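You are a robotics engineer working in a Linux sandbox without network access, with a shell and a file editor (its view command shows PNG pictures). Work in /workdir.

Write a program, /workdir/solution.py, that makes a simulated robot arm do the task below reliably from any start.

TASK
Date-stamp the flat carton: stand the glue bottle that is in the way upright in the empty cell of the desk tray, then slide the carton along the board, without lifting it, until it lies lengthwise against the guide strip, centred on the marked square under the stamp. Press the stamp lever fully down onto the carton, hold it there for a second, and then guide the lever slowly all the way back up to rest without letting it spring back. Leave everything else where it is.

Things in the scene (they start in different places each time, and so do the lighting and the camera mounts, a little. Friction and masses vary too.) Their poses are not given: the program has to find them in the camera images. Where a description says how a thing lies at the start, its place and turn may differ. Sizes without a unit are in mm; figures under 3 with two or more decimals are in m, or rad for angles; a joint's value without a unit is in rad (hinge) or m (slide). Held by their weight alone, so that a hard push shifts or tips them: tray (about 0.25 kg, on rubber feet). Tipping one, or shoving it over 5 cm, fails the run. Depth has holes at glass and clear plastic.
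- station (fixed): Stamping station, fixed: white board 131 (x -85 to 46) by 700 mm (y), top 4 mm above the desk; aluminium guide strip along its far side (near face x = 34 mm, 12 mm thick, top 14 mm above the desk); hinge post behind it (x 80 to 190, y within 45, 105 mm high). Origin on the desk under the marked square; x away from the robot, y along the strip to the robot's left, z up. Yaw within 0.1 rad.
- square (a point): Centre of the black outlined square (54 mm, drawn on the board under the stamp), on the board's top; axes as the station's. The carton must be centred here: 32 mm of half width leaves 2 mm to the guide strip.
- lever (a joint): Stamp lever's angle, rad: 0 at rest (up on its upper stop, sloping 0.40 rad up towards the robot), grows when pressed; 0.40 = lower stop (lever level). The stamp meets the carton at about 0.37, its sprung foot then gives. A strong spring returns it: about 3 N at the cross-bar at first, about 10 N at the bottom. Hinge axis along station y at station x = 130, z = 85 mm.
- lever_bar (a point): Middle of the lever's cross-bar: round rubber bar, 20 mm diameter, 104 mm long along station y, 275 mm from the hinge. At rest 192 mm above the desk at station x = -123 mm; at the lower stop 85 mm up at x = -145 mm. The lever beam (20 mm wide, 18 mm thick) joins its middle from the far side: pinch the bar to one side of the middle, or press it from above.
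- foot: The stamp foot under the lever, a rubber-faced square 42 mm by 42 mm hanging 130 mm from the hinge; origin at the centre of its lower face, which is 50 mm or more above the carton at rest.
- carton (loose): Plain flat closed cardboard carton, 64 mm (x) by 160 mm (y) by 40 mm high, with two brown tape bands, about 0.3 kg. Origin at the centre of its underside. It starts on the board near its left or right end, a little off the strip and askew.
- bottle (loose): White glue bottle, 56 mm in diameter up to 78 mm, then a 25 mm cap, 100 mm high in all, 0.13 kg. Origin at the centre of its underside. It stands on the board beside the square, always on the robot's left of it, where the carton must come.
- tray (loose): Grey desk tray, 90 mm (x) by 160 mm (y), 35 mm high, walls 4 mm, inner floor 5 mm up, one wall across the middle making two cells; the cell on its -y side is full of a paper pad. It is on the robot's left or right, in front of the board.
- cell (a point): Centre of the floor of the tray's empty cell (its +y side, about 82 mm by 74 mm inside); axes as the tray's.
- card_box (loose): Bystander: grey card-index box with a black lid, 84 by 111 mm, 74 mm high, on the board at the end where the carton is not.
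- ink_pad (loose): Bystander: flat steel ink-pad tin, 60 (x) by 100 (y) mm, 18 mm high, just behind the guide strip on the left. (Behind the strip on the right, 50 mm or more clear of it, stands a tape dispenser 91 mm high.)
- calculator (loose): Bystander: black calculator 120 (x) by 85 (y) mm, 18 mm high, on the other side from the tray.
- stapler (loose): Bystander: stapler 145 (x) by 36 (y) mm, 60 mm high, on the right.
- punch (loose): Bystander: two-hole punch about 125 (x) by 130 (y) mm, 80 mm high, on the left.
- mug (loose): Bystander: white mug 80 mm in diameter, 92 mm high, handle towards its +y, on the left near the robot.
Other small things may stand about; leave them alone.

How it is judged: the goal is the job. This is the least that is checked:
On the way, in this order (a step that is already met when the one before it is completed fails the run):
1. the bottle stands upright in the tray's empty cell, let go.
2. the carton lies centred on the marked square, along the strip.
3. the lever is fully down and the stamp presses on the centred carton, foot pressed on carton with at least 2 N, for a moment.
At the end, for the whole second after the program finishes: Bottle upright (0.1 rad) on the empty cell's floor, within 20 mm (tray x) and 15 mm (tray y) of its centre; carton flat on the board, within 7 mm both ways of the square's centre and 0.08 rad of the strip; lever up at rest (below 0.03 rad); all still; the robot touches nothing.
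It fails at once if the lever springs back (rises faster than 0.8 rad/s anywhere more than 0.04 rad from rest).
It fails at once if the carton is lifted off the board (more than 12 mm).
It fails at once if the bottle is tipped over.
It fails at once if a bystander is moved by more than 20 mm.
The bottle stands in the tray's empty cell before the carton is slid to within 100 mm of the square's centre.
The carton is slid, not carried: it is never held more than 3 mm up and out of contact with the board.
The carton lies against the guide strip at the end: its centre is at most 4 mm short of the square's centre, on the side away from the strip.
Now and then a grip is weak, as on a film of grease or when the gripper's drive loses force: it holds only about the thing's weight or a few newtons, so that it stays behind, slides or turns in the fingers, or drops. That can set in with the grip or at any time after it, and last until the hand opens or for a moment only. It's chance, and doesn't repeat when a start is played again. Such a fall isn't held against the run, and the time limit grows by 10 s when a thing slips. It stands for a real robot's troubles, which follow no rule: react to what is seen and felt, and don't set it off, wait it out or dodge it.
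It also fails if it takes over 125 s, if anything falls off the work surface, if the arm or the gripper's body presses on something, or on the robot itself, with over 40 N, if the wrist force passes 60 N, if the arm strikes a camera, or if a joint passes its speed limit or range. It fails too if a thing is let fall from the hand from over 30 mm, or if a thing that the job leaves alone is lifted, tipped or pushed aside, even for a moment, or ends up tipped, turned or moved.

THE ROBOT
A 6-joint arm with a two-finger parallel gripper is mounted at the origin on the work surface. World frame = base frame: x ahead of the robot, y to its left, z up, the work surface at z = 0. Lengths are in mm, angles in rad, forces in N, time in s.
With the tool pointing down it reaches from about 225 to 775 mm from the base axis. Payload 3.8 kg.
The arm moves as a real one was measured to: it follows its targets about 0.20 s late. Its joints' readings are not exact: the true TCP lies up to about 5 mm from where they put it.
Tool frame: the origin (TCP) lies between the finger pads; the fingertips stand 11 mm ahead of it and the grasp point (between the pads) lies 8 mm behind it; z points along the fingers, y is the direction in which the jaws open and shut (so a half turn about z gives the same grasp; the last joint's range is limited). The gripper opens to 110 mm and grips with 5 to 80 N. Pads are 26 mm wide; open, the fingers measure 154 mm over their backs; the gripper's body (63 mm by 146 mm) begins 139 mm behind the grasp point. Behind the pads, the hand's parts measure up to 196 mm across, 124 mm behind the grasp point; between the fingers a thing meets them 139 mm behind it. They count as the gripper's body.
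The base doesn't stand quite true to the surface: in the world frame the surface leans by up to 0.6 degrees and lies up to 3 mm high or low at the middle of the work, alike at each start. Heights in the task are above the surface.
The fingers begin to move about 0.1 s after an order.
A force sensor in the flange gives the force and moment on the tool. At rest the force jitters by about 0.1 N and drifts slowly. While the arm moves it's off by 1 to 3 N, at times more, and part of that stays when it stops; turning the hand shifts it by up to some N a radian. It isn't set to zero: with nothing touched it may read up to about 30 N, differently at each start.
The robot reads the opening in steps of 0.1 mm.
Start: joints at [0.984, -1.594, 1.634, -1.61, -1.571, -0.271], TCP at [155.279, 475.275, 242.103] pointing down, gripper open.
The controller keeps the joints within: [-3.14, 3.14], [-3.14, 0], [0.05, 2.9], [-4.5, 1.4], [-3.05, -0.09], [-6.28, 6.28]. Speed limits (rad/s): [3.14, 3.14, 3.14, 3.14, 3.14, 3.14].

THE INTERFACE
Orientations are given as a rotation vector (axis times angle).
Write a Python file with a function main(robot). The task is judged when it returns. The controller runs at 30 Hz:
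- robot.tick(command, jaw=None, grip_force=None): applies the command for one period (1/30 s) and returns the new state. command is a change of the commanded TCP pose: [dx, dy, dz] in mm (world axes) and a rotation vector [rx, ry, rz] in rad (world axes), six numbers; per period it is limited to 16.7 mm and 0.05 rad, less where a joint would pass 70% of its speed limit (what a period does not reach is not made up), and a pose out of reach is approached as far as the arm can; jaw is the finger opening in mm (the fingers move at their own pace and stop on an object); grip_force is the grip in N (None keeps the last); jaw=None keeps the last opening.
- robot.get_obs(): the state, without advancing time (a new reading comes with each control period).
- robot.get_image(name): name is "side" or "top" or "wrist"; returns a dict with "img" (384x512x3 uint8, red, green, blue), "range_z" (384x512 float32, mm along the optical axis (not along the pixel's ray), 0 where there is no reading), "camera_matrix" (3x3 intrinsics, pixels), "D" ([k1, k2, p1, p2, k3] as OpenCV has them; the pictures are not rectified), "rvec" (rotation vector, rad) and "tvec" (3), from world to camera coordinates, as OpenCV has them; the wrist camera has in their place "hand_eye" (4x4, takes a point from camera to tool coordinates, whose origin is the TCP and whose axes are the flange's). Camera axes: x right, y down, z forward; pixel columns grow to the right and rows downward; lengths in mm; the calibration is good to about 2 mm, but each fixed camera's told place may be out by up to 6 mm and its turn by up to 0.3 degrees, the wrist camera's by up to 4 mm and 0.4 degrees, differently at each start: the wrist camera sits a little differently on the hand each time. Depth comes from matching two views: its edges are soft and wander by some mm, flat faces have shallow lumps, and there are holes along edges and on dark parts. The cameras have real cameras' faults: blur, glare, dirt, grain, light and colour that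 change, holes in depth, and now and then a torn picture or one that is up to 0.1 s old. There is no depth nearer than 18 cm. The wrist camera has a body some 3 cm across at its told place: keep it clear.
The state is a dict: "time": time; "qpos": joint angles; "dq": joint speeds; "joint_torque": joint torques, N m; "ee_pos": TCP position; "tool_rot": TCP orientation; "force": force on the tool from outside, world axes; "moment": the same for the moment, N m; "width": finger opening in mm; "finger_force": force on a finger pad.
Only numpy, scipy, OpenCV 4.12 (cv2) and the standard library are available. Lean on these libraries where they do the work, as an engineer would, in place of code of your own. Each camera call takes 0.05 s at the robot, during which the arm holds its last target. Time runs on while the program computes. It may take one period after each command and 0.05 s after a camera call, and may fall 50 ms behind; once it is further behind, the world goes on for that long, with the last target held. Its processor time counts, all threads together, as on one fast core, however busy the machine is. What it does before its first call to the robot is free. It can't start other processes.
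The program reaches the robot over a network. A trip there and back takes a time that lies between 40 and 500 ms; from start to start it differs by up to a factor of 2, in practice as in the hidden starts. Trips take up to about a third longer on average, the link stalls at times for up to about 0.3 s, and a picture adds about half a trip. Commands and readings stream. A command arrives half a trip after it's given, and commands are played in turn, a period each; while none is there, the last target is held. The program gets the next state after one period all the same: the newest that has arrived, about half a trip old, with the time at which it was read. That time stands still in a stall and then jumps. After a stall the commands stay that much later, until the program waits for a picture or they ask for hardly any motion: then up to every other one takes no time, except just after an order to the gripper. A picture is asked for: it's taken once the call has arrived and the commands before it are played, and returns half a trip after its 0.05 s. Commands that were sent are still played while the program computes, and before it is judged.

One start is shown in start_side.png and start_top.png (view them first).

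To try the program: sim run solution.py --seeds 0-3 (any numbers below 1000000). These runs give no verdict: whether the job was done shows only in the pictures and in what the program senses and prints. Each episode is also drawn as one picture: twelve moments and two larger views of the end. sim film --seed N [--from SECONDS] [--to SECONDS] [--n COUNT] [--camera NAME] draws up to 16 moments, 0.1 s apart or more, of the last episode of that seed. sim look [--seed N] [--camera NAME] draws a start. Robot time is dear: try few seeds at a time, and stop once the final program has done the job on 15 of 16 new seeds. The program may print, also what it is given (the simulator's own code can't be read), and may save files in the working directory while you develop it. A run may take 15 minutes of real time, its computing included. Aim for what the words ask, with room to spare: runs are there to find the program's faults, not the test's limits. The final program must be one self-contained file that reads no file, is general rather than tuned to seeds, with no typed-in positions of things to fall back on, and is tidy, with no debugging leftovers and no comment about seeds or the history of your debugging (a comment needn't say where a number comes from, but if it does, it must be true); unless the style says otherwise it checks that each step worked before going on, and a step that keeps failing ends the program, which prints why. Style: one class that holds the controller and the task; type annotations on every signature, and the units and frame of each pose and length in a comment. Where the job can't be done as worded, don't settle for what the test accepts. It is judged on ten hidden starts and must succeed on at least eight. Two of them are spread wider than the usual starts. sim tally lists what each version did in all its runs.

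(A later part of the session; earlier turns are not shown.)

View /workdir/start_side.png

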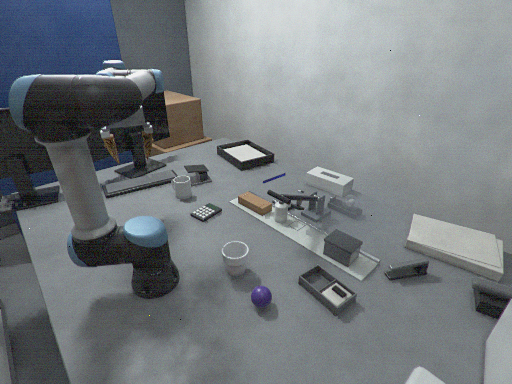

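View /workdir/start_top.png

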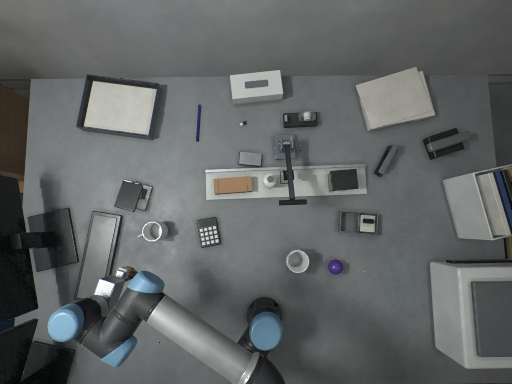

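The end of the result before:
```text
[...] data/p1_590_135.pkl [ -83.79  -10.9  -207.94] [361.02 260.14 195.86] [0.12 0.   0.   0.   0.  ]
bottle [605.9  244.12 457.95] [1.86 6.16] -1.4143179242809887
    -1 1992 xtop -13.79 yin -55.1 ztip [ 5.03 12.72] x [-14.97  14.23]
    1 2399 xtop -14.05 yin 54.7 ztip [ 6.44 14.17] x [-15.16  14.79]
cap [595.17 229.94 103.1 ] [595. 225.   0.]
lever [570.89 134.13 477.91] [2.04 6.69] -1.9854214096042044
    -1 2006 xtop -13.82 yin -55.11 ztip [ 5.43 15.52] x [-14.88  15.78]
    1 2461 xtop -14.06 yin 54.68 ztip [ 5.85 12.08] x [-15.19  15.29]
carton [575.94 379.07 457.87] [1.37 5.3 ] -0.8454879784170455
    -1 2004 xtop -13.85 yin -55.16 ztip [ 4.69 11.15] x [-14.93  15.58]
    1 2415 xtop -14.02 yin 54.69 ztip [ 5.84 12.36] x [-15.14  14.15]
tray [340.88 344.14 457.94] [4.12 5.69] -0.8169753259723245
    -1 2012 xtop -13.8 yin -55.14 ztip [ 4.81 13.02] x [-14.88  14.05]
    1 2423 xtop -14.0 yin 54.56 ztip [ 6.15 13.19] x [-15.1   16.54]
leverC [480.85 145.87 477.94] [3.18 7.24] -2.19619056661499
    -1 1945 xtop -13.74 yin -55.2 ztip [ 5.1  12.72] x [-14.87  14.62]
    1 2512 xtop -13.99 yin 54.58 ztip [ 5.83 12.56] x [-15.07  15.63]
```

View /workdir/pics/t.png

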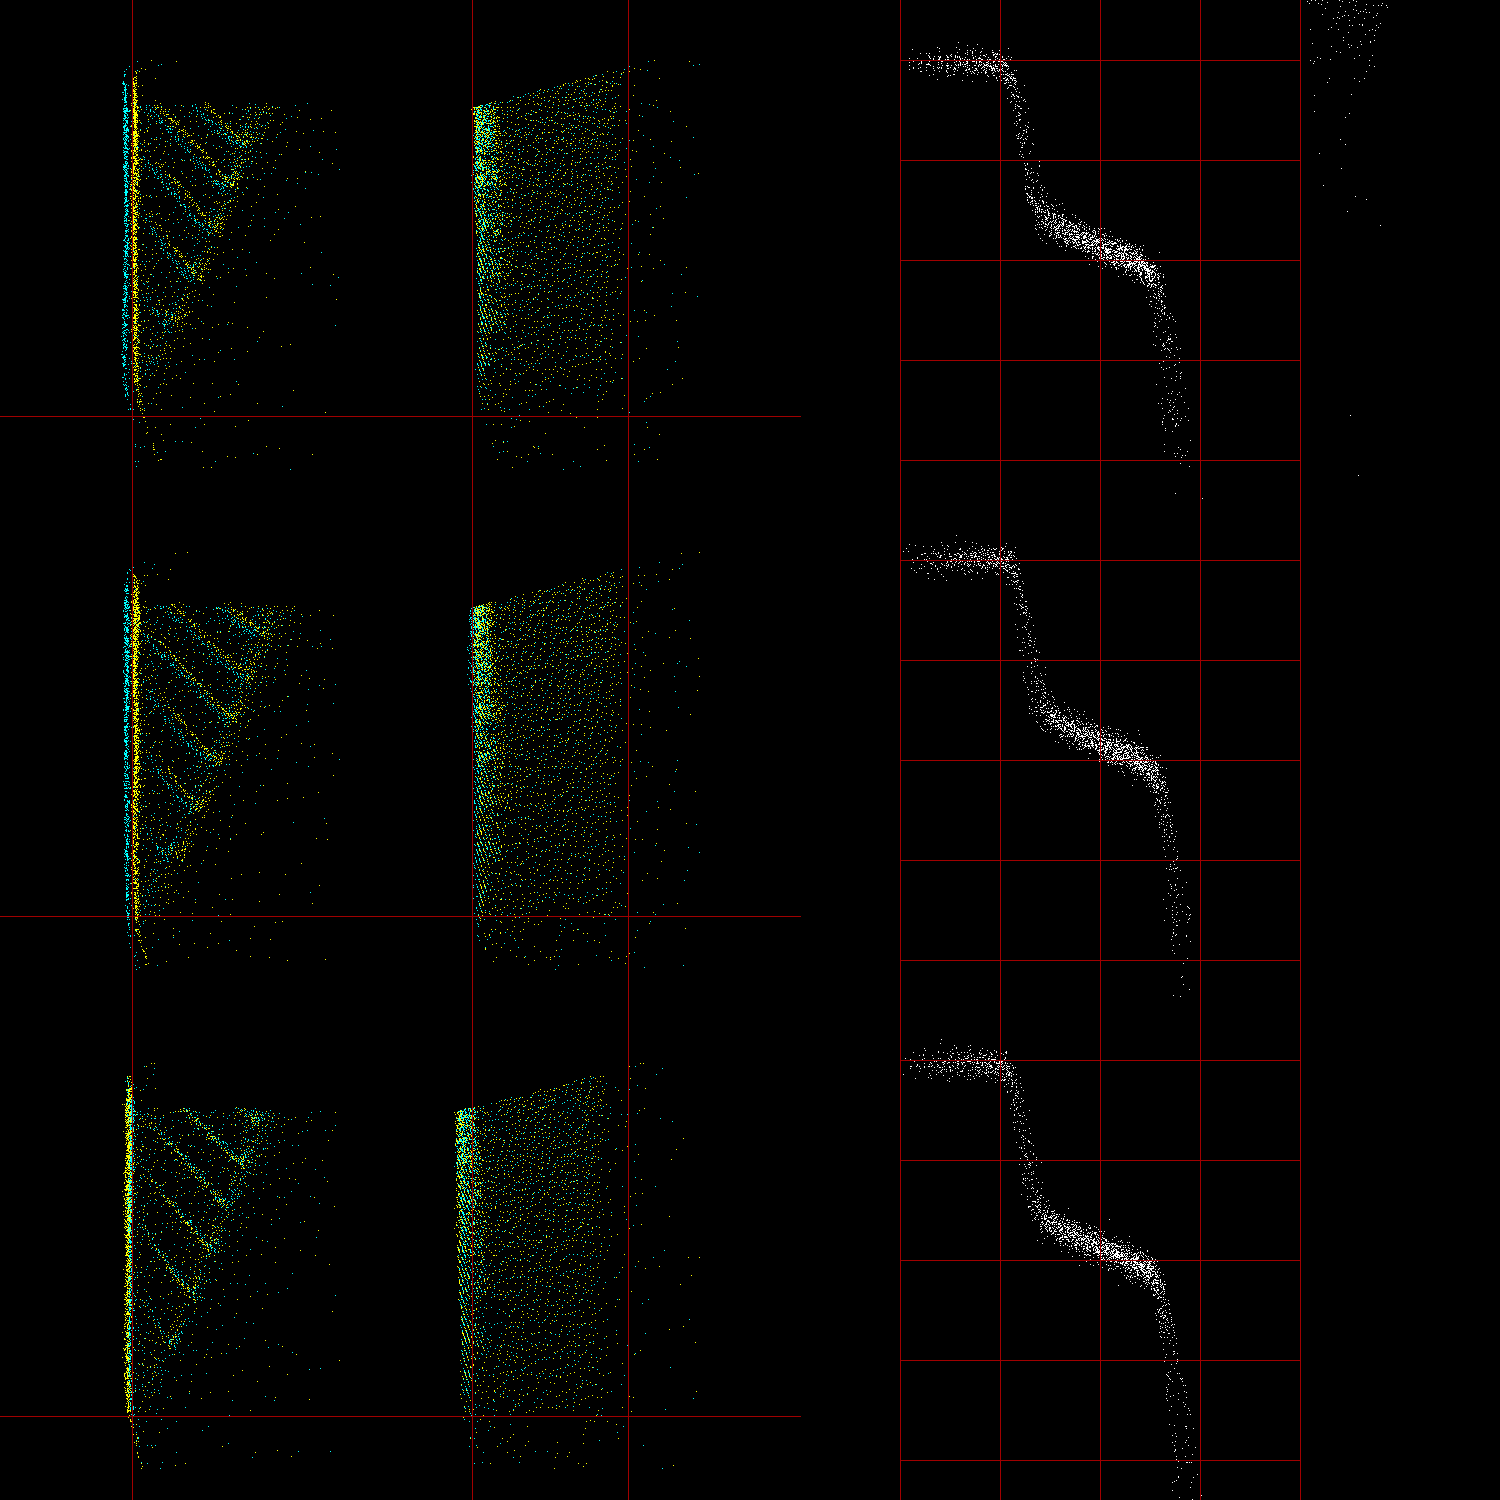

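```bash
cd /workdir; cat > solution.py <<'E'
"""Date-stamp a carton: stow the glue bottle, slide the carton under the stamp, work the lever.

Units are mm, rad, N and s throughout. Conventions used in the comments:
  pose     [x, y, yaw, desk z] of a thing in the world frame; desk z is the desk's level under it.
  hand     [x, y, z, yaw] of the TCP in the world frame, tool pointing down; yaw is the heading of
           the tool's x axis. The jaws move across that heading and the camera sits behind it.
  points   N x 3 array of world x, world y and height above the desk.
  map      heights above the desk on a world x-y grid (MAP_*), NaN where nothing was seen.
"""
from typing import Any, Callable, Optional

import cv2
import numpy as np
from scipy import ndimage, optimize, sparse
from scipy.sparse import csgraph
from scipy.spatial.transform import Rotation

Array = np.ndarray

RATE = 30.0                     # control periods per second
ATTEMPTS = 4                    # tries for each step before the program gives up

# The hand, mm in the tool frame.
TIP = 11.0                      # fingertips ahead of the TCP
JAW_OPEN = 110.0
CAMERA_BACK = 84.0              # wrist camera behind the TCP, along -x
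FINGER_MARK = np.array([-12.5, 0.0, 5.0])   # what calibrate() reads with a true camera mount

# Motion.
TRAVEL_HEIGHT = 270.0           # TCP above the desk, mm: clear of the lever, and used for looking
FAST, NEAR, CREEP = 300.0, 120.0, 3.0       # mm/s
TURN_RADIUS = 250.0             # mm of path that one rad of yaw counts for
BUMP = 30.0                     # N of unexpected force that stops a move

# The station, mm in its own frame.
BOARD_TOP = 4.0
STRIP_FACE = 34.0
HINGE_X, HINGE_Z = 130.0, 85.0
LEVER_LENGTH, BAR_RADIUS = 275.0, 10.0
LEVER_TRAVEL = 0.40             # rad

# The loose things, mm in their own frames.
BOTTLE_RADIUS, BOTTLE_HEIGHT, CAP_WIDTH = 28.0, 100.0, 25.0
CAP_DEPTH = 13.0                # fingertips below the top of the cap
CARTON_WIDTH, CARTON_HEIGHT = 64.0, 40.0
CARTON_GRIP = 62.0              # from its centre along its length: keeps the hand beside the lever
CARTON_DEPTH = 19.0             # fingertips below its top: above the strip and the ink pad
CELL = np.array([0.0, 39.0])
CELL_FLOOR = 5.0

# Flat tops seen from above, as rows of [x, y, half x, half y, lowest, highest]: a rectangle in the
# thing's frame and the band of heights above the desk in which its points lie, mm.
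STATION_TOPS = np.array([[40.0, 0.0, 6.0, 350.0, 10.0, 16.0],           # guide strip
                         [-123.0, 0.0, 10.0, 52.0, 194.0, 210.0],       # cross-bar
                         [-50.0, 0.0, 60.0, 10.0, 135.0, 200.0]])       # beam
CARTON_TOPS = np.array([[0.0, 0.0, 32.0, 80.0, 38.0, 50.0]])
TRAY_TOPS = np.array([[0.0, 0.0, 45.0, 80.0, 24.0, 40.0]])

# The grid of the height maps, mm in the world frame: the part of the desk that the arm can reach.
MAP_STEP = 5.0
MAP_X, MAP_Y = np.mgrid[150.0:850.0:MAP_STEP, -700.0:700.0:MAP_STEP]
MAP_XY = np.dstack([MAP_X, MAP_Y])


class CartonStamper:
    """The arm's controller, its vision and the steps of the job."""

    def __init__(self, robot: Any) -> None:
        self.robot = robot
        self.state = robot.get_obs()
        self.hand = self.measured_hand()        # commanded hand
        self.jaw = JAW_OPEN                     # commanded opening, mm
        self.grip_force = 20.0                  # commanded grip, N
        self.force_zero = np.array(self.state["force"])     # N, world axes
        self.mount_errors: list[Array] = []     # wrist camera's offsets, mm in the tool frame
        self.desk_map = np.zeros(MAP_X.shape)   # map from the top camera
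        self.station = np.zeros(4)              # poses, found by survey() and refined later
        self.tray = np.zeros(4)
        self.bottle = np.zeros(4)
        self.carton = np.zeros(4)

    # ------------------------------------------------------------------ geometry

    @staticmethod
    def to_world(pose: Array, xy: Any) -> Array:
        """Take x-y positions (mm) from the frame of a pose to the world frame."""
        c, s = np.cos(pose[2]), np.sin(pose[2])
        return np.asarray(xy) @ np.array([[c, s], [-s, c]]) + pose[:2]

    @staticmethod
    def to_local(pose: Array, xy: Any) -> Array:
        """Take x-y positions (mm) from the world frame to the frame of a pose."""
        c, s = np.cos(pose[2]), np.sin(pose[2])
        return (np.asarray(xy) - pose[:2]) @ np.array([[c, -s], [s, c]])

    @staticmethod
    def box_distance(xy: Array, x: float, y: float, half_x: float, half_y: float) -> Array:
        """How far positions lie outside a rectangle (negative inside); mm, all in one frame."""
        return np.maximum(abs(xy[..., 0] - x) - half_x, abs(xy[..., 1] - y) - half_y)

    # ------------------------------------------------------------------ motion

    def measured_hand(self) -> Array:
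        """The hand according to the newest state."""
        tool_x = Rotation.from_rotvec(self.state["tool_rot"]).apply([1.0, 0.0, 0.0])
        return np.append(self.state["ee_pos"], np.arctan2(tool_x[1], tool_x[0]))

    def force(self) -> Array:
        """Force on the tool since the last tare, N in world axes."""
        return self.state["force"] - self.force_zero

    def step(self, hand: Array) -> None:
        """Command a hand for one period."""
        change = hand - self.hand
        self.state = self.robot.tick([*change[:3], 0.0, 0.0, change[3]], self.jaw, self.grip_force)
        self.hand = np.array(hand)

    def hold(self, seconds: float) -> Array:
        """Keep the hand still; return the mean force of the last few periods (N, world axes)."""
        forces = []
        for _ in range(round(seconds * RATE)):
            self.step(self.hand)
            forces.append(self.force())
        return np.mean(forces[-5:], axis=0)

    def tare(self) -> None:
        """Take the present force as zero."""
        self.force_zero = self.force_zero + self.hold(0.15)

    def settle(self) -> bool:
        """Wait for the arm to catch up with the commands; say whether it got there."""
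        for _ in range(round(2.0 * RATE)):
            self.step(self.hand)
            gap = np.linalg.norm(self.state["ee_pos"] - self.hand[:3])
            if gap < 1.2 and np.abs(self.state["dq"]).max() < 0.015:
                return True
        return False

    def pace(self, waypoints: Any, speed: float) -> Array:
        """One hand per period from the present one through the waypoints, at speed mm/s."""
        path = np.vstack([self.hand, waypoints])
        legs = np.linalg.norm(np.diff(path, axis=0) * [1, 1, 1, TURN_RADIUS], axis=1)
        along = np.append(0.0, np.cumsum(legs))
        ramp = 0.15 + speed / 1200.0
        count = int(np.ceil((along[-1] / speed + ramp) * RATE))
        index = np.arange(count) + 0.5
        rate = np.minimum(np.minimum(index, count - index) / (ramp * RATE), 1.0)
        progress = np.cumsum(rate) / rate.sum() * along[-1]
        return np.column_stack([np.interp(progress, along, column) for column in path.T])

    def follow(self, waypoints: Any, speed: float,
               stop: Optional[Callable[[], bool]] = None) -> bool:
        """Send the hand through the waypoints at speed mm/s; False if stop() cut that short."""
        for hand in self.pace(waypoints, speed):
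            self.step(hand)
            if stop is not None and stop():
                return False
        return True

    def bumped(self) -> bool:
        """Whether the hand has run into something."""
        return bool(np.linalg.norm(self.force()) > BUMP)

    def move(self, hand: Any, speed: float, wait: bool = True) -> None:
        """Go straight to a hand through free space, at speed mm/s."""
        start = self.hand
        if not self.follow([hand], speed, self.bumped):
            self.follow([start], NEAR)
            raise RuntimeError("the hand ran into something")
        if wait and not self.settle():
            self.hand = self.measured_hand()
            self.follow([hand], NEAR)
            if not self.settle():
                raise RuntimeError(f"the arm cannot reach {np.round(hand[:3])}")

    def rise(self) -> None:
        """Go straight up to the travel height, if below it."""
        top = self.station[3] + TRAVEL_HEIGHT
        if self.hand[2] < top - 10.0:
            self.follow([[*self.hand[:2], top, self.hand[3]]], FAST)

    def descend_to(self, hand: Array, jaw: float) -> None:
        """Come down on a hand from the travel height with the jaws jaw mm apart, and tare."""
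        self.jaw = jaw
        self.move([*hand[:2], self.hand[2], hand[3]], FAST, wait=False)
        self.move(hand + [0, 0, 35, 0], FAST, wait=False)
        self.move(hand, NEAR / 2)
        self.tare()

    def grasp(self, width: float, force: float) -> bool:
        """Close the jaws with force N; say whether they stopped on something width mm wide."""
        self.jaw, self.grip_force = 0.0, force
        start, widths = self.state["width"], []
        for _ in range(round(3.0 * RATE)):
            self.step(self.hand)
            widths.append((self.state["time"], self.state["width"]))
            earlier = [w for t, w in widths if t < self.state["time"] - 0.2]
            if earlier and earlier[-1] < start - 2.0 and earlier[-1] - self.state["width"] < 0.3:
                break
        return bool(abs(self.state["width"] - width) < 4.0)

    def release(self, jaw: float) -> None:
        """Open the jaws to jaw mm and lift the hand clear."""
        self.jaw = jaw
        for _ in range(round(2.0 * RATE)):
            self.step(self.hand)
            if self.state["width"] > jaw - 4.0:
                break
        self.rise()

    # ------------------------------------------------------------------ vision

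    @staticmethod
    def back_project(picture: dict) -> Array:
        """Each pixel's position in the camera frame, mm; NaN where there is no depth."""
        depth = np.where(picture["range_z"] > 0, picture["range_z"], np.nan)
        pixels = np.indices(depth.shape, dtype=np.float32)[::-1].reshape(2, -1).T
        rays = cv2.undistortPoints(np.ascontiguousarray(pixels[:, None]),
                                   np.asarray(picture["camera_matrix"]), np.asarray(picture["D"]))
        return np.dstack([rays.reshape(*depth.shape, 2) * depth[..., None], depth])

    @staticmethod
    def level(cloud: Array, noise: float) -> tuple[Array, Array]:
        """Fit the desk to a world cloud with noise mm of scatter.

        Returns the points and the desk's plane [a, b, c]: world z = a x + b y + c, mm.
        """
        sample = cloud[::11]
        basis = np.column_stack([sample[:, :2], np.ones(len(sample))])
        plane = np.array([0.0, 0.0, np.percentile(sample[:, 2], 30)])
        for band in (12.0, 6.0, 3.0 * noise, 2.5 * noise, 2.0 * noise, 2.0 * noise):
            near = abs(sample[:, 2] - basis @ plane) < band
            plane = np.linalg.lstsq(basis[near], sample[near, 2], rcond=None)[0]
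        heights = cloud[:, 2] - cloud[:, :2] @ plane[:2] - plane[2]
        return np.column_stack([cloud[:, :2], heights]), plane

    def calibrate(self, cloud: Array) -> None:
        """Measure the wrist camera's offset from the open fingers in a tool-frame cloud (mm)."""
        x, y, z = cloud.T
        finger = (z < TIP + 9.0) & (abs(x) < 25.0) & (abs(abs(y) - 65.0) < 25.0)
        marks = []
        for side in (finger & (y < 0), finger & (y > 0)):
            flank = side & (abs(y) > 61.0) & (z < -12.0)
            pad = side & (abs(x) < 6.0) & (z < 0.0)
            if min(flank.sum(), pad.sum()) < 30:
                return
            marks.append([np.median(x[flank]), np.median(y[pad]), np.percentile(z[side], 95)])
        error = np.mean(marks, axis=0) - FINGER_MARK
        if np.abs(error).max() < 8.0:
            self.mount_errors.append(error)

    def look(self, xy: Array, yaw: float) -> tuple[Array, Array]:
        """Hold the wrist camera over a world x-y (mm); return its points and the desk's plane."""
        self.rise()
        self.jaw = JAW_OPEN
        tcp = xy + (CAMERA_BACK - 20.0) * np.array([np.cos(yaw), np.sin(yaw)])
        self.move([*tcp, self.station[3] + TRAVEL_HEIGHT, yaw], FAST)
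        picture = self.robot.get_image("wrist")
        self.state = self.robot.get_obs()
        self.force_zero = np.array(self.state["force"])
        hand_eye = np.asarray(picture["hand_eye"])
        cloud = self.back_project(picture) @ hand_eye[:3, :3].T + hand_eye[:3, 3]
        seen = np.isfinite(cloud[..., 2])
        if self.state["width"] > JAW_OPEN - 1.0:
            self.calibrate(cloud[seen])
        fingers = ndimage.binary_dilation(cloud[..., 2] < TIP + 15.0, iterations=3)
        cloud = cloud[seen & ~fingers]
        if self.mount_errors:
            cloud = cloud - np.median(self.mount_errors, axis=0)
        cloud = Rotation.from_rotvec(self.state["tool_rot"]).apply(cloud) + self.state["ee_pos"]
        return self.level(cloud, 0.8)

    @staticmethod
    def height_map(points: Array) -> Array:
        """The map of the highest point in each cell."""
        cells = np.rint((points[:, :2] - MAP_XY[0, 0]) / MAP_STEP).astype(int)
        inside = np.all((cells >= 0) & (cells < MAP_X.shape), axis=1)
        heights = np.full(MAP_X.shape, -np.inf)
        np.maximum.at(heights, tuple(cells[inside].T), points[inside, 2])
        return np.where(np.isfinite(heights), heights, np.nan)

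    def relief(self, thing: str, xy: Array) -> Array:
        """A thing's height above the desk at x-y of its frame, mm; NaN where anything may be."""
        def box(x: float, y: float, half_x: float, half_y: float) -> Array:
            return self.box_distance(xy, x, y, half_x, half_y) <= 0.0

        if thing == "station":
            beam = HINGE_Z + 10.0 + (HINGE_X - xy[..., 0]) * np.tan(LEVER_TRAVEL)
            layers = [(box(-123, 0, 10, 52), 200.0), (box(3, 0, 127, 10), beam),
                      (box(40, 0, 6, 350), 14.0), (box(40, 0, 15, 350), 3.0),
                      (box(-70, 0, 42, 28), BOARD_TOP), (box(-123, 0, 35, 70), 0.0)]
        elif thing == "tray":
            layers = [(box(*CELL, 39, 35), CELL_FLOOR), (box(0, 0, 45, 80), 30.0),
                      (box(0, 0, 60, 95), 0.0)]
        elif thing == "carton":
            layers = [(box(0, 0, 32, 80), BOARD_TOP + CARTON_HEIGHT), (box(0, 0, 44, 92), BOARD_TOP)]
        else:
            radius = np.linalg.norm(xy, axis=-1)
            layers = [(radius < CAP_WIDTH / 2, BOARD_TOP + BOTTLE_HEIGHT),
                      (radius < BOTTLE_RADIUS, 85.0), (radius < 42.0, BOARD_TOP)]
        return np.select(*zip(*layers), np.nan)

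    def search(self, thing: str, heights: Array, yaws: Any, allowed: Array) -> Array:
        """The pose (desk z left at 0) among the allowed cells where a thing best fits a map."""
        def correlate(image: Array, kernel: Array) -> Array:
            return cv2.filter2D(image.astype(np.float32), -1, kernel.astype(np.float32),
                                borderType=cv2.BORDER_CONSTANT)

        reach = 360.0 if thing == "station" else 115.0
        offsets = np.moveaxis(np.mgrid[-reach:reach + 1:MAP_STEP, -reach:reach + 1:MAP_STEP], 0, -1)
        seen = np.isfinite(heights)
        heights = np.clip(np.nan_to_num(heights), 0.0, 220.0 if thing == "station" else 110.0)
        best, pose = np.inf, np.zeros(4)
        for yaw in yaws:
            model = self.relief(thing, self.to_local(np.array([0.0, 0.0, yaw]), offsets))
            known = np.isfinite(model)
            model = cv2.GaussianBlur(np.nan_to_num(model), (3, 3), 0.7) * known
            overlap = correlate(seen, known)
            misfit = (correlate(heights ** 2, known) - 2.0 * correlate(heights, model)
                      + correlate(seen, model ** 2)) / np.maximum(overlap, 1.0)
            misfit[~allowed | (overlap < 0.5 * known.sum())] = np.inf
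            cell = np.unravel_index(np.argmin(misfit), misfit.shape)
            if misfit[cell] < best:
                best, pose = misfit[cell], np.array([*MAP_XY[cell], yaw, 0.0])
        return pose

    def fit(self, tops: Array, points: Array, plane: Array, guess: Array) -> Optional[Array]:
        """Refine a pose so that its flat tops cover their points; None if they don't match."""
        def overhang(pose: Array) -> Array:
            return np.concatenate([
                np.maximum(abs(self.to_local(pose, xy) - top[:2]) - top[2:4] + 3.0, 0.0).ravel()
                for top, xy in zip(tops, groups)])

        pose = guess[:3]
        bands = [points[(points[:, 2] > top[4]) & (points[:, 2] < top[5]), :2] for top in tops]
        for margin in (18.0, 8.0, 4.0):
            groups = [xy[self.box_distance(self.to_local(pose, xy), *top[:4]) < margin]
                      for top, xy in zip(tops, bands)]
            if min(len(xy) for xy in groups) < 150:
                return None
            pose = optimize.least_squares(overhang, pose, loss="soft_l1", f_scale=2.0,
                                          x_scale=[1.0, 1.0, 0.01], max_nfev=15).x
        for top, xy in zip(tops, groups):
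            low, high = np.percentile(self.to_local(pose, xy), [0.5, 99.5], axis=0)
            if np.any((abs(high - low - 2.0 * top[2:4]) > 12.0) & (top[2:4] < 100.0)):
                return None
        return np.append(pose, plane @ [pose[0], pose[1], 1.0])

    def on_board(self) -> Array:
        """The map cells where the centre of a thing that stands on the board may be."""
        return self.box_distance(self.to_local(self.station, MAP_XY), -25, 0, 55, 340) < 0.0

    def find_carton(self, heights: Array) -> Array:
        """The carton's rough pose in a map."""
        yaws = self.station[2] + np.linspace(-0.5, 0.5, 15)
        return self.search("carton", heights, yaws, self.on_board())

    def survey(self) -> None:
        """Find everything roughly with the top camera."""
        clouds = []
        for _ in range(2):
            picture = self.robot.get_image("top")
            cloud = self.back_project(picture).reshape(-1, 3) - np.ravel(picture["tvec"])
            clouds.append(Rotation.from_rotvec(np.ravel(picture["rvec"])).inv().apply(cloud))
        cloud = np.vstack(clouds)
        centre, half = (MAP_XY[-1, -1] + MAP_XY[0, 0]) / 2, (MAP_XY[-1, -1] - MAP_XY[0, 0]) / 2
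        points, _ = self.level(cloud[self.box_distance(cloud, *centre, *half) < 0.0], 2.5)
        heights = self.desk_map = self.height_map(points)
        anywhere = np.hypot(MAP_X, MAP_Y) < 800.0
        self.station = self.search("station", heights, np.linspace(-0.18, 0.18, 13), anywhere)
        local = self.to_local(self.station, MAP_XY)
        self.bottle = self.search("bottle", heights, [0.0], self.on_board() & (local[..., 1] > 30))
        self.carton = self.find_carton(heights)
        self.tray = self.search("tray", heights, np.linspace(-0.8, 0.8, 17),
                                anywhere & (local[..., 0] < 100.0) & ~self.on_board())

    def measure(self, thing: str, tops: Array, guess: Array) -> Array:
        """The pose of a thing near a guessed one, from the wrist camera."""
        for _ in range(ATTEMPTS):
            points, plane = self.look(self.to_world(guess, [-30.0 * (thing == "station"), 0.0]),
                                      self.side_yaw())
            pose = self.fit(tops, points, plane, guess)
            if pose is not None:
                return pose
        raise RuntimeError(f"the {thing} is not where the top camera showed it")

    def side_yaw(self) -> float:
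        """The hand's yaw (rad, world) that has the jaws move across the board."""
        return self.station[2] - np.pi / 2

    def locate_fixtures(self) -> None:
        """Find the station and the tray exactly, and line the top camera's map up with them."""
        self.survey()
        rough = self.station
        self.station = self.measure("station", STATION_TOPS, rough)
        shift = self.station[:2] - rough[:2]
        self.desk_map = ndimage.shift(self.desk_map, shift / MAP_STEP, order=0, cval=np.nan)
        for pose in (self.tray, self.bottle, self.carton):
            pose[:2] += shift
        self.desk_map[np.linalg.norm(MAP_XY - self.bottle[:2], axis=-1) < 42.0] = BOARD_TOP
        self.tray = self.measure("tray", TRAY_TOPS, self.tray)

    # ------------------------------------------------------------------ the bottle

    def locate_bottle(self) -> float:
        """Update the bottle's pose; return the height of its underside above the desk, mm."""
        for _ in range(ATTEMPTS):
            view = self.bottle[:2]
            points, plane = self.look(view, self.side_yaw())
            nearby = np.linalg.norm(MAP_XY - view, axis=-1) < 150.0
            xy = self.search("bottle", self.height_map(points), [0.0], nearby)[:2]
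            radius = np.linalg.norm(points[:, :2] - xy, axis=1)
            crown = points[(radius < 9.0) & (points[:, 2] > BOTTLE_HEIGHT - 10.0), 2]
            if len(crown) < 40:
                continue
            top = np.median(crown)
            cap = points[(radius < 20.0) & (abs(points[:, 2] - top) < 4.0), :2]
            xy = cap.mean(axis=0)
            if abs(2.0 * np.sqrt(2.0 * cap.var(axis=0).sum()) - CAP_WIDTH) > 6.0:
                continue
            self.bottle = np.array([*xy, 0.0, plane @ [*xy, 1.0]])
            if np.linalg.norm(xy - view) < 60.0:
                return top - BOTTLE_HEIGHT
        raise RuntimeError("no upright bottle is in sight")

    def carry_route(self) -> Array:
        """A low way from the bottle to the cell: rows of world x, y and the bottle's underside z."""
        local = self.to_local(self.station, MAP_XY)
        heights = np.nan_to_num(ndimage.median_filter(np.nan_to_num(self.desk_map, nan=20.0), 3))
        bar = self.box_distance(local, -123, 0, 10, 52)
        beam = self.box_distance(local, 0, 0, 125, 21)
        heights[np.minimum(bar, beam) < 20.0] = BOARD_TOP
        tray = self.box_distance(self.to_local(self.tray, MAP_XY), *TRAY_TOPS[0, :4])
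        heights[tray < 3.0] = 38.0
        disc = cv2.getStructuringElement(cv2.MORPH_ELLIPSE, (17, 17))
        ground = np.maximum(cv2.dilate(heights, disc), BOARD_TOP)

        # The fingers have to keep away from the bar, the bottle from the stamp and the post.
        room = np.minimum(self.box_distance(local, -123, 0, 65, 75),
                          self.box_distance(local, 40, 0, 160, 50))
        cost = (1.0 + ndimage.gaussian_filter(np.maximum(ground - 10.0, 0.0), 2.0) / 6.0
                + 100.0 * np.exp(-room / 6.0) + 100.0 * (np.hypot(MAP_X, MAP_Y) < 260.0)).ravel()
        index = np.arange(cost.size).reshape(MAP_X.shape)
        pairs = [(index[1:], index[:-1], 1.0), (index[:, 1:], index[:, :-1], 1.0),
                 (index[1:, 1:], index[:-1, :-1], 2 ** 0.5), (index[1:, :-1], index[:-1, 1:], 2 ** 0.5)]
        graph = sum(sparse.csr_matrix((((cost[a] + cost[b]) * length).ravel(), (a.ravel(), b.ravel())),
                                      shape=(cost.size, cost.size)) for a, b, length in pairs)
        ends = np.array([self.bottle[:2], self.to_world(self.tray, CELL)])
        first, last = (int(np.argmin(np.linalg.norm(MAP_XY - end, axis=-1))) for end in ends)
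        _, towards_cell = csgraph.dijkstra(graph, False, last, return_predecessors=True)
        cells = [first]
        while cells[-1] != last:
            cells.append(towards_cell[cells[-1]])

        xy = ndimage.gaussian_filter1d(MAP_XY.reshape(-1, 2)[cells], 2.0, axis=0, mode="nearest")
        lift = ndimage.uniform_filter1d(ndimage.maximum_filter1d(ground.ravel()[cells], 7), 7) + 17.0
        route = np.column_stack([xy, lift + np.linspace(self.bottle[3], self.tray[3], len(cells))])
        return np.vstack([[*ends[0], route[0, 2]], route[2:-2], [*ends[1], route[-1, 2]]])

    def carry_bottle(self, underside: float) -> None:
        """Take the bottle, standing underside mm above the desk, by its cap to the cell."""
        def lost() -> bool:
            return self.state["width"] < CAP_WIDTH - 3.0

        reach = BOTTLE_HEIGHT - CAP_DEPTH + TIP     # TCP above the bottle's underside, mm
        yaw = self.side_yaw()
        route = self.carry_route()
        hands = np.column_stack([route + [0, 0, reach], np.full(len(route), yaw)])
        pick = np.array([*self.bottle[:2], self.bottle[3] + underside + reach, yaw])
        place = np.array([*route[-1, :2], self.tray[3] + CELL_FLOOR + reach, yaw])
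        hands[0, 2] = max(hands[0, 2], pick[2] + 15.0)

        self.descend_to(pick, CAP_WIDTH + 25.0)
        if self.grasp(CAP_WIDTH, 20.0):
            legs = ((hands[:1], NEAR / 2), (hands[1:], 160.0), ([place + [0, 0, 8, 0]], NEAR / 2))
            if all(self.follow(path, speed, lambda: lost() or self.bumped()) for path, speed in legs):
                self.follow([place], 15.0, lambda: self.force()[2] > 6.0)
            self.bottle[:2] = self.state["ee_pos"][:2]
            self.settle()
        self.release(CAP_WIDTH + 25.0)

    def stow_bottle(self) -> None:
        """Stand the bottle in the tray's empty cell."""
        for attempt in range(ATTEMPTS + 1):
            underside = self.locate_bottle()
            offset = self.to_local(self.tray, self.bottle[:2]) - CELL
            self.report(f"bottle {np.round(offset, 1)} mm from the cell, {underside:.1f} mm up")
            if np.all(abs(offset) < [16.0, 12.0]) and abs(underside - CELL_FLOOR) < 4.0:
                return
            if attempt < ATTEMPTS:
                self.carry_bottle(underside)
        raise RuntimeError("the bottle could not be stood in the cell")

    # ------------------------------------------------------------------ the carton

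    def inspect_carton(self) -> Array:
        """Update the carton's pose; return its x, y (mm) and yaw in the station's frame."""
        for _ in range(ATTEMPTS):
            view = self.carton[:2]
            points, plane = self.look(view, self.side_yaw())
            rough = self.find_carton(self.height_map(points))
            pose = self.fit(CARTON_TOPS, points, plane, rough)
            if pose is not None and np.linalg.norm(pose[:2] - view) < 60.0:
                self.carton = pose
                return np.append(self.to_local(self.station, pose[:2]), pose[2] - self.station[2])
            if rough.any():
                self.carton = rough
        raise RuntimeError("the carton is not in sight")

    def slide_carton(self, side: float) -> None:
        """Slide the carton to the square by its +y (side 1) or -y (side -1) end."""
        def hand_for(pose: Array) -> Array:
            z = pose[3] + BOARD_TOP + CARTON_HEIGHT - CARTON_DEPTH + TIP
            return np.array([*self.to_world(pose, [0.0, side * CARTON_GRIP]), z, pose[2] - np.pi / 2])

        def lost() -> bool:
            return self.state["width"] < CARTON_WIDTH - 5.0

        across = np.array([np.cos(self.station[2]), np.sin(self.station[2]), 0.0, 0.0])
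        seated = self.station + across * (STRIP_FACE - CARTON_WIDTH / 2)
        self.descend_to(hand_for(self.carton), CARTON_WIDTH + 18.0)
        if self.grasp(CARTON_WIDTH, 20.0):
            poses = np.linspace(self.carton, seated - 4.0 * across, 12)
            path = [hand_for(pose) - [0, 0, 0.5, 0] for pose in poses]
            if self.follow(path, 80.0, lambda: lost() or self.bumped()):
                self.settle()
                self.tare()
                self.follow([self.hand + 7.0 * across], CREEP,
                            lambda: self.force() @ across[:3] < -6.0)
                self.hold(0.8)
        self.release(CARTON_WIDTH + 18.0)
        self.carton = seated

    def place_carton(self) -> None:
        """Bring the carton against the strip, centred on the square."""
        for attempt in range(ATTEMPTS + 1):
            x, y, yaw = self.inspect_carton()
            self.report(f"carton at {x:.1f}, {y:.1f} mm, {yaw:.3f} rad from the square")
            if x > -1.0 and abs(y) < 3.5 and abs(yaw) < 0.03:
                return
            if attempt < ATTEMPTS:
                self.slide_carton(1.0 if y > 0.0 else -1.0)
        raise RuntimeError("the carton could not be slid onto the square")

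    # ------------------------------------------------------------------ the lever

    def hand_on_bar(self, angle: float) -> Array:
        """The hand whose fingertips rest on top of the cross-bar at a lever angle (rad)."""
        slope = LEVER_TRAVEL - angle
        xy = self.to_world(self.station, [HINGE_X - LEVER_LENGTH * np.cos(slope), 0.0])
        z = self.station[3] + HINGE_Z + LEVER_LENGTH * np.sin(slope) + BAR_RADIUS + TIP
        return np.array([*xy, z, self.station[2]])

    def arc(self, start: float, end: float) -> list[Array]:
        """Hands that follow the cross-bar between two lever angles (rad)."""
        return [self.hand_on_bar(angle) for angle in np.linspace(start, end, 20)[1:]]

    def stamp(self) -> None:
        """Press the lever to its stop with both fingertips, hold it, and ease it back up."""
        self.jaw = 60.0
        above = self.hand_on_bar(-0.04)
        self.move([*above[:2], self.hand[2], above[3]], FAST, wait=False)
        self.move(above, NEAR)
        self.tare()
        self.follow(self.arc(-0.04, 0.35), 50.0, self.bumped)
        self.follow(self.arc(0.35, 0.42), CREEP, lambda: self.force()[2] > 22.0)
        self.report(f"pressing with {self.hold(2.0)[2]:.1f} N")
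        self.follow(self.arc(0.39, -0.04), 40.0)
        self.rise()
        self.settle()

    # ------------------------------------------------------------------ the job

    def report(self, text: str) -> None:
        """Print a line of progress."""
        print(f"{self.state['time']:5.1f} s  {text}")

    def run(self) -> None:
        """Do the job; if a step keeps failing, stop and say why."""
        try:
            self.locate_fixtures()
            self.stow_bottle()
            self.place_carton()
            self.stamp()
            self.report("done")
        except RuntimeError as error:
            self.report(f"stopped: {error}")


def main(robot: Any) -> None:
    CartonStamper(robot).run()
E
cat > off.py <<'E'
import pickle,glob,time,numpy as np,solution as S
np.set_printoptions(precision=2,suppress=True,linewidth=200)
class Fake:
    def __init__(s,d): s.d=d;s.v='bottle'
    def get_obs(s): return s.d[s.v][1]
    def get_image(s,n): return s.d['top'] if n=='top' else s.d[s.v][0]
for f in sorted(glob.glob('data/p1*')):
    d=pickle.load(open(f,'rb'));r=Fake(d);c=S.CartonStamper(r);c.rise=c.move=lambda *a,**k:0
    t=time.process_time();c.survey();print(f,time.process_time()-t,c.station,c.bottle,c.carton,c.tray)
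    for v in ['bottle','lever','carton','tray','leverC']:
        r.v=v;t=time.process_time();p,pl=c.look(np.zeros(2),0);t1=time.process_time()
        print(' ',v,c.mount_errors[-1],[c.fit(T,p,pl,g) for T,g in((S.STATION_TOPS,c.station),(S.CARTON_TOPS,c.carton),(S.TRAY_TOPS,c.tray))],round(t1-t,2),round(time.process_time()-t1,2))
    r.v='bottle';print(c.locate_bottle(),c.bottle)
    t=time.process_time();print(c.carry_route()[::6].round().tolist(),time.process_time()-t)
E
OMP_NUM_THREADS=1 python3 off.py
```

```text
data/p1_555_-5.pkl 0.92129132 [555.  -5.   0.   0.] [525.  55.   0.   0.] [ 535.   -245.     -0.14    0.  ] [390.  685.   -0.1   0. ]
  bottle [ 1.55  0.76 -1.98] [None, None, None] 0.05 0.09
  lever [ 1.61  0.71 -1.96] [array([558.71,   1.17,   0.02,  -2.66]), array([ 539.94, -239.05,   -0.1 ,   -3.78]), None] 0.07 0.08
  carton [ 1.61  0.75 -2.18] [None, array([ 537.15, -241.09,   -0.11,   -4.45]), None] 0.08 0.03
  tray [ 1.69  0.69 -1.95] [None, array([ 536.15, -238.71,   -0.11,   -4.35]), None] 0.06 0.03
  leverC [ 1.65  0.7  -1.89] [array([559.36,   0.82,   0.03,  -2.27]), None, None] 0.05 0.08
3.6414347887558165 [528.26  61.1    0.    -2.21]
[[528.0, 61.0, 118.0], [565.0, 95.0, 115.0], [595.0, 121.0, 56.0], [624.0, 150.0, 37.0], [635.0, 180.0, 36.0], [635.0, 210.0, 35.0], [642.0, 240.0, 31.0], [669.0, 270.0, 22.0], [680.0, 300.0, 21.0], [680.0, 330.0, 21.0], [680.0, 360.0, 21.0], [680.0, 390.0, 21.0], [680.0, 420.0, 21.0], [680.0, 450.0, 21.0], [680.0, 480.0, 21.0], [680.0, 510.0, 21.0], [680.0, 540.0, 21.0], [680.0, 570.0, 20.0], [669.0, 600.0, 22.0], [640.0, 629.0, 25.0], [610.0, 640.0, 25.0], [580.0, 640.0, 23.0], [550.0, 640.0, 23.0], [520.0, 640.0, 23.0], [490.0, 644.0, 41.0], [460.0, 670.0, 55.0], [430.0, 693.0, 55.0], [394.0, 724.0, 55.0]] 0.0375267749999999
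data/p1_565_-30.pkl 0.876148991 [565.   -30.    -0.09   0.  ] [540.  60.   0.   0.] [ 525.   -255.     -0.16    0.  ] [ 330. -345.    0.    0.]
  bottle [1.09 0.75 2.72] [array([565.27, -25.76,  -0.05,  -4.21]), None, None] 0.06 0.09
  lever [1.13 0.83 2.34] [array([563.69, -28.05,  -0.05,  -4.67]), array([ 528.75, -256.16,   -0.18,   -5.78]), array([ 341.42, -343.94,    0.01,   -6.27])] 0.05 0.1
  carton [1.23 0.82 2.36] [None, array([ 524.9 , -257.24,   -0.18,   -6.55]), array([ 337.15, -348.17,    0.  ,   -7.21])] 0.05 0.05
  tray [1.22 0.82 2.  ] [None, None, array([ 335.3 , -347.66,    0.02,   -7.41])] 0.06 0.06
  leverC [1.17 0.64 2.04] [array([564.31, -28.48,  -0.05,  -4.57]), array([ 529.28, -256.17,   -0.18,   -5.99]), None] 0.05 0.09
4.098766130796804 [542.66  61.23   0.    -4.19]
[[543.0, 61.0, 117.0], [510.0, 94.0, 118.0], [480.0, 105.0, 78.0], [450.0, 105.0, 19.0], [420.0, 105.0, 18.0], [390.0, 105.0, 18.0], [360.0, 98.0, 19.0], [334.0, 70.0, 19.0], [330.0, 40.0, 19.0], [330.0, 10.0, 19.0], [330.0, -20.0, 19.0], [330.0, -50.0, 19.0], [330.0, -80.0, 19.0], [331.0, -110.0, 20.0], [335.0, -140.0, 20.0], [335.0, -170.0, 20.0], [331.0, -200.0, 30.0], [330.0, -230.0, 54.0], [330.0, -260.0, 55.0], [330.0, -290.0, 55.0]] 0.03258114799999978
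data/p1_590_135.pkl 0.913094766 [590.   135.    -0.06   0.  ] [595. 225.   0.   0.] [565.  360.   -0.2   0. ] [330. 305.   0.   0.]
  bottle [-1.42 -0.2   0.74] [None, None, None] 0.05 0.1
  lever [-1.44 -0.22  0.64] [array([588.55, 136.26,  -0.03,  -1.38]), None, None] 0.05 0.06
  carton [-1.44 -0.23  0.26] [None, array([562.08, 363.65,  -0.2 ,  -0.49]), array([328.49, 301.55,   0.05,  -1.29])] 0.05 0.11
  tray [-1.4  -0.29  0.48] [None, None, array([326.16, 303.25,   0.05,  -0.89])] 0.05 0.08
  leverC [-1.36 -0.31  0.46] [array([587.36, 136.22,  -0.02,  -1.6 ]), array([559.57, 360.03,  -0.2 ,  -0.09]), None] 0.05 0.08
3.747201498002539 [594.88 228.42   0.    -1.1 ]
[[595.0, 228.0, 122.0], [560.0, 245.0, 122.0], [530.0, 245.0, 104.0], [500.0, 248.0, 45.0], [470.0, 270.0, 34.0], [447.0, 300.0, 22.0], [438.0, 330.0, 31.0], [410.0, 345.0, 55.0], [380.0, 345.0, 55.0], [350.0, 345.0, 55.0]] 0.033149128000000694
```

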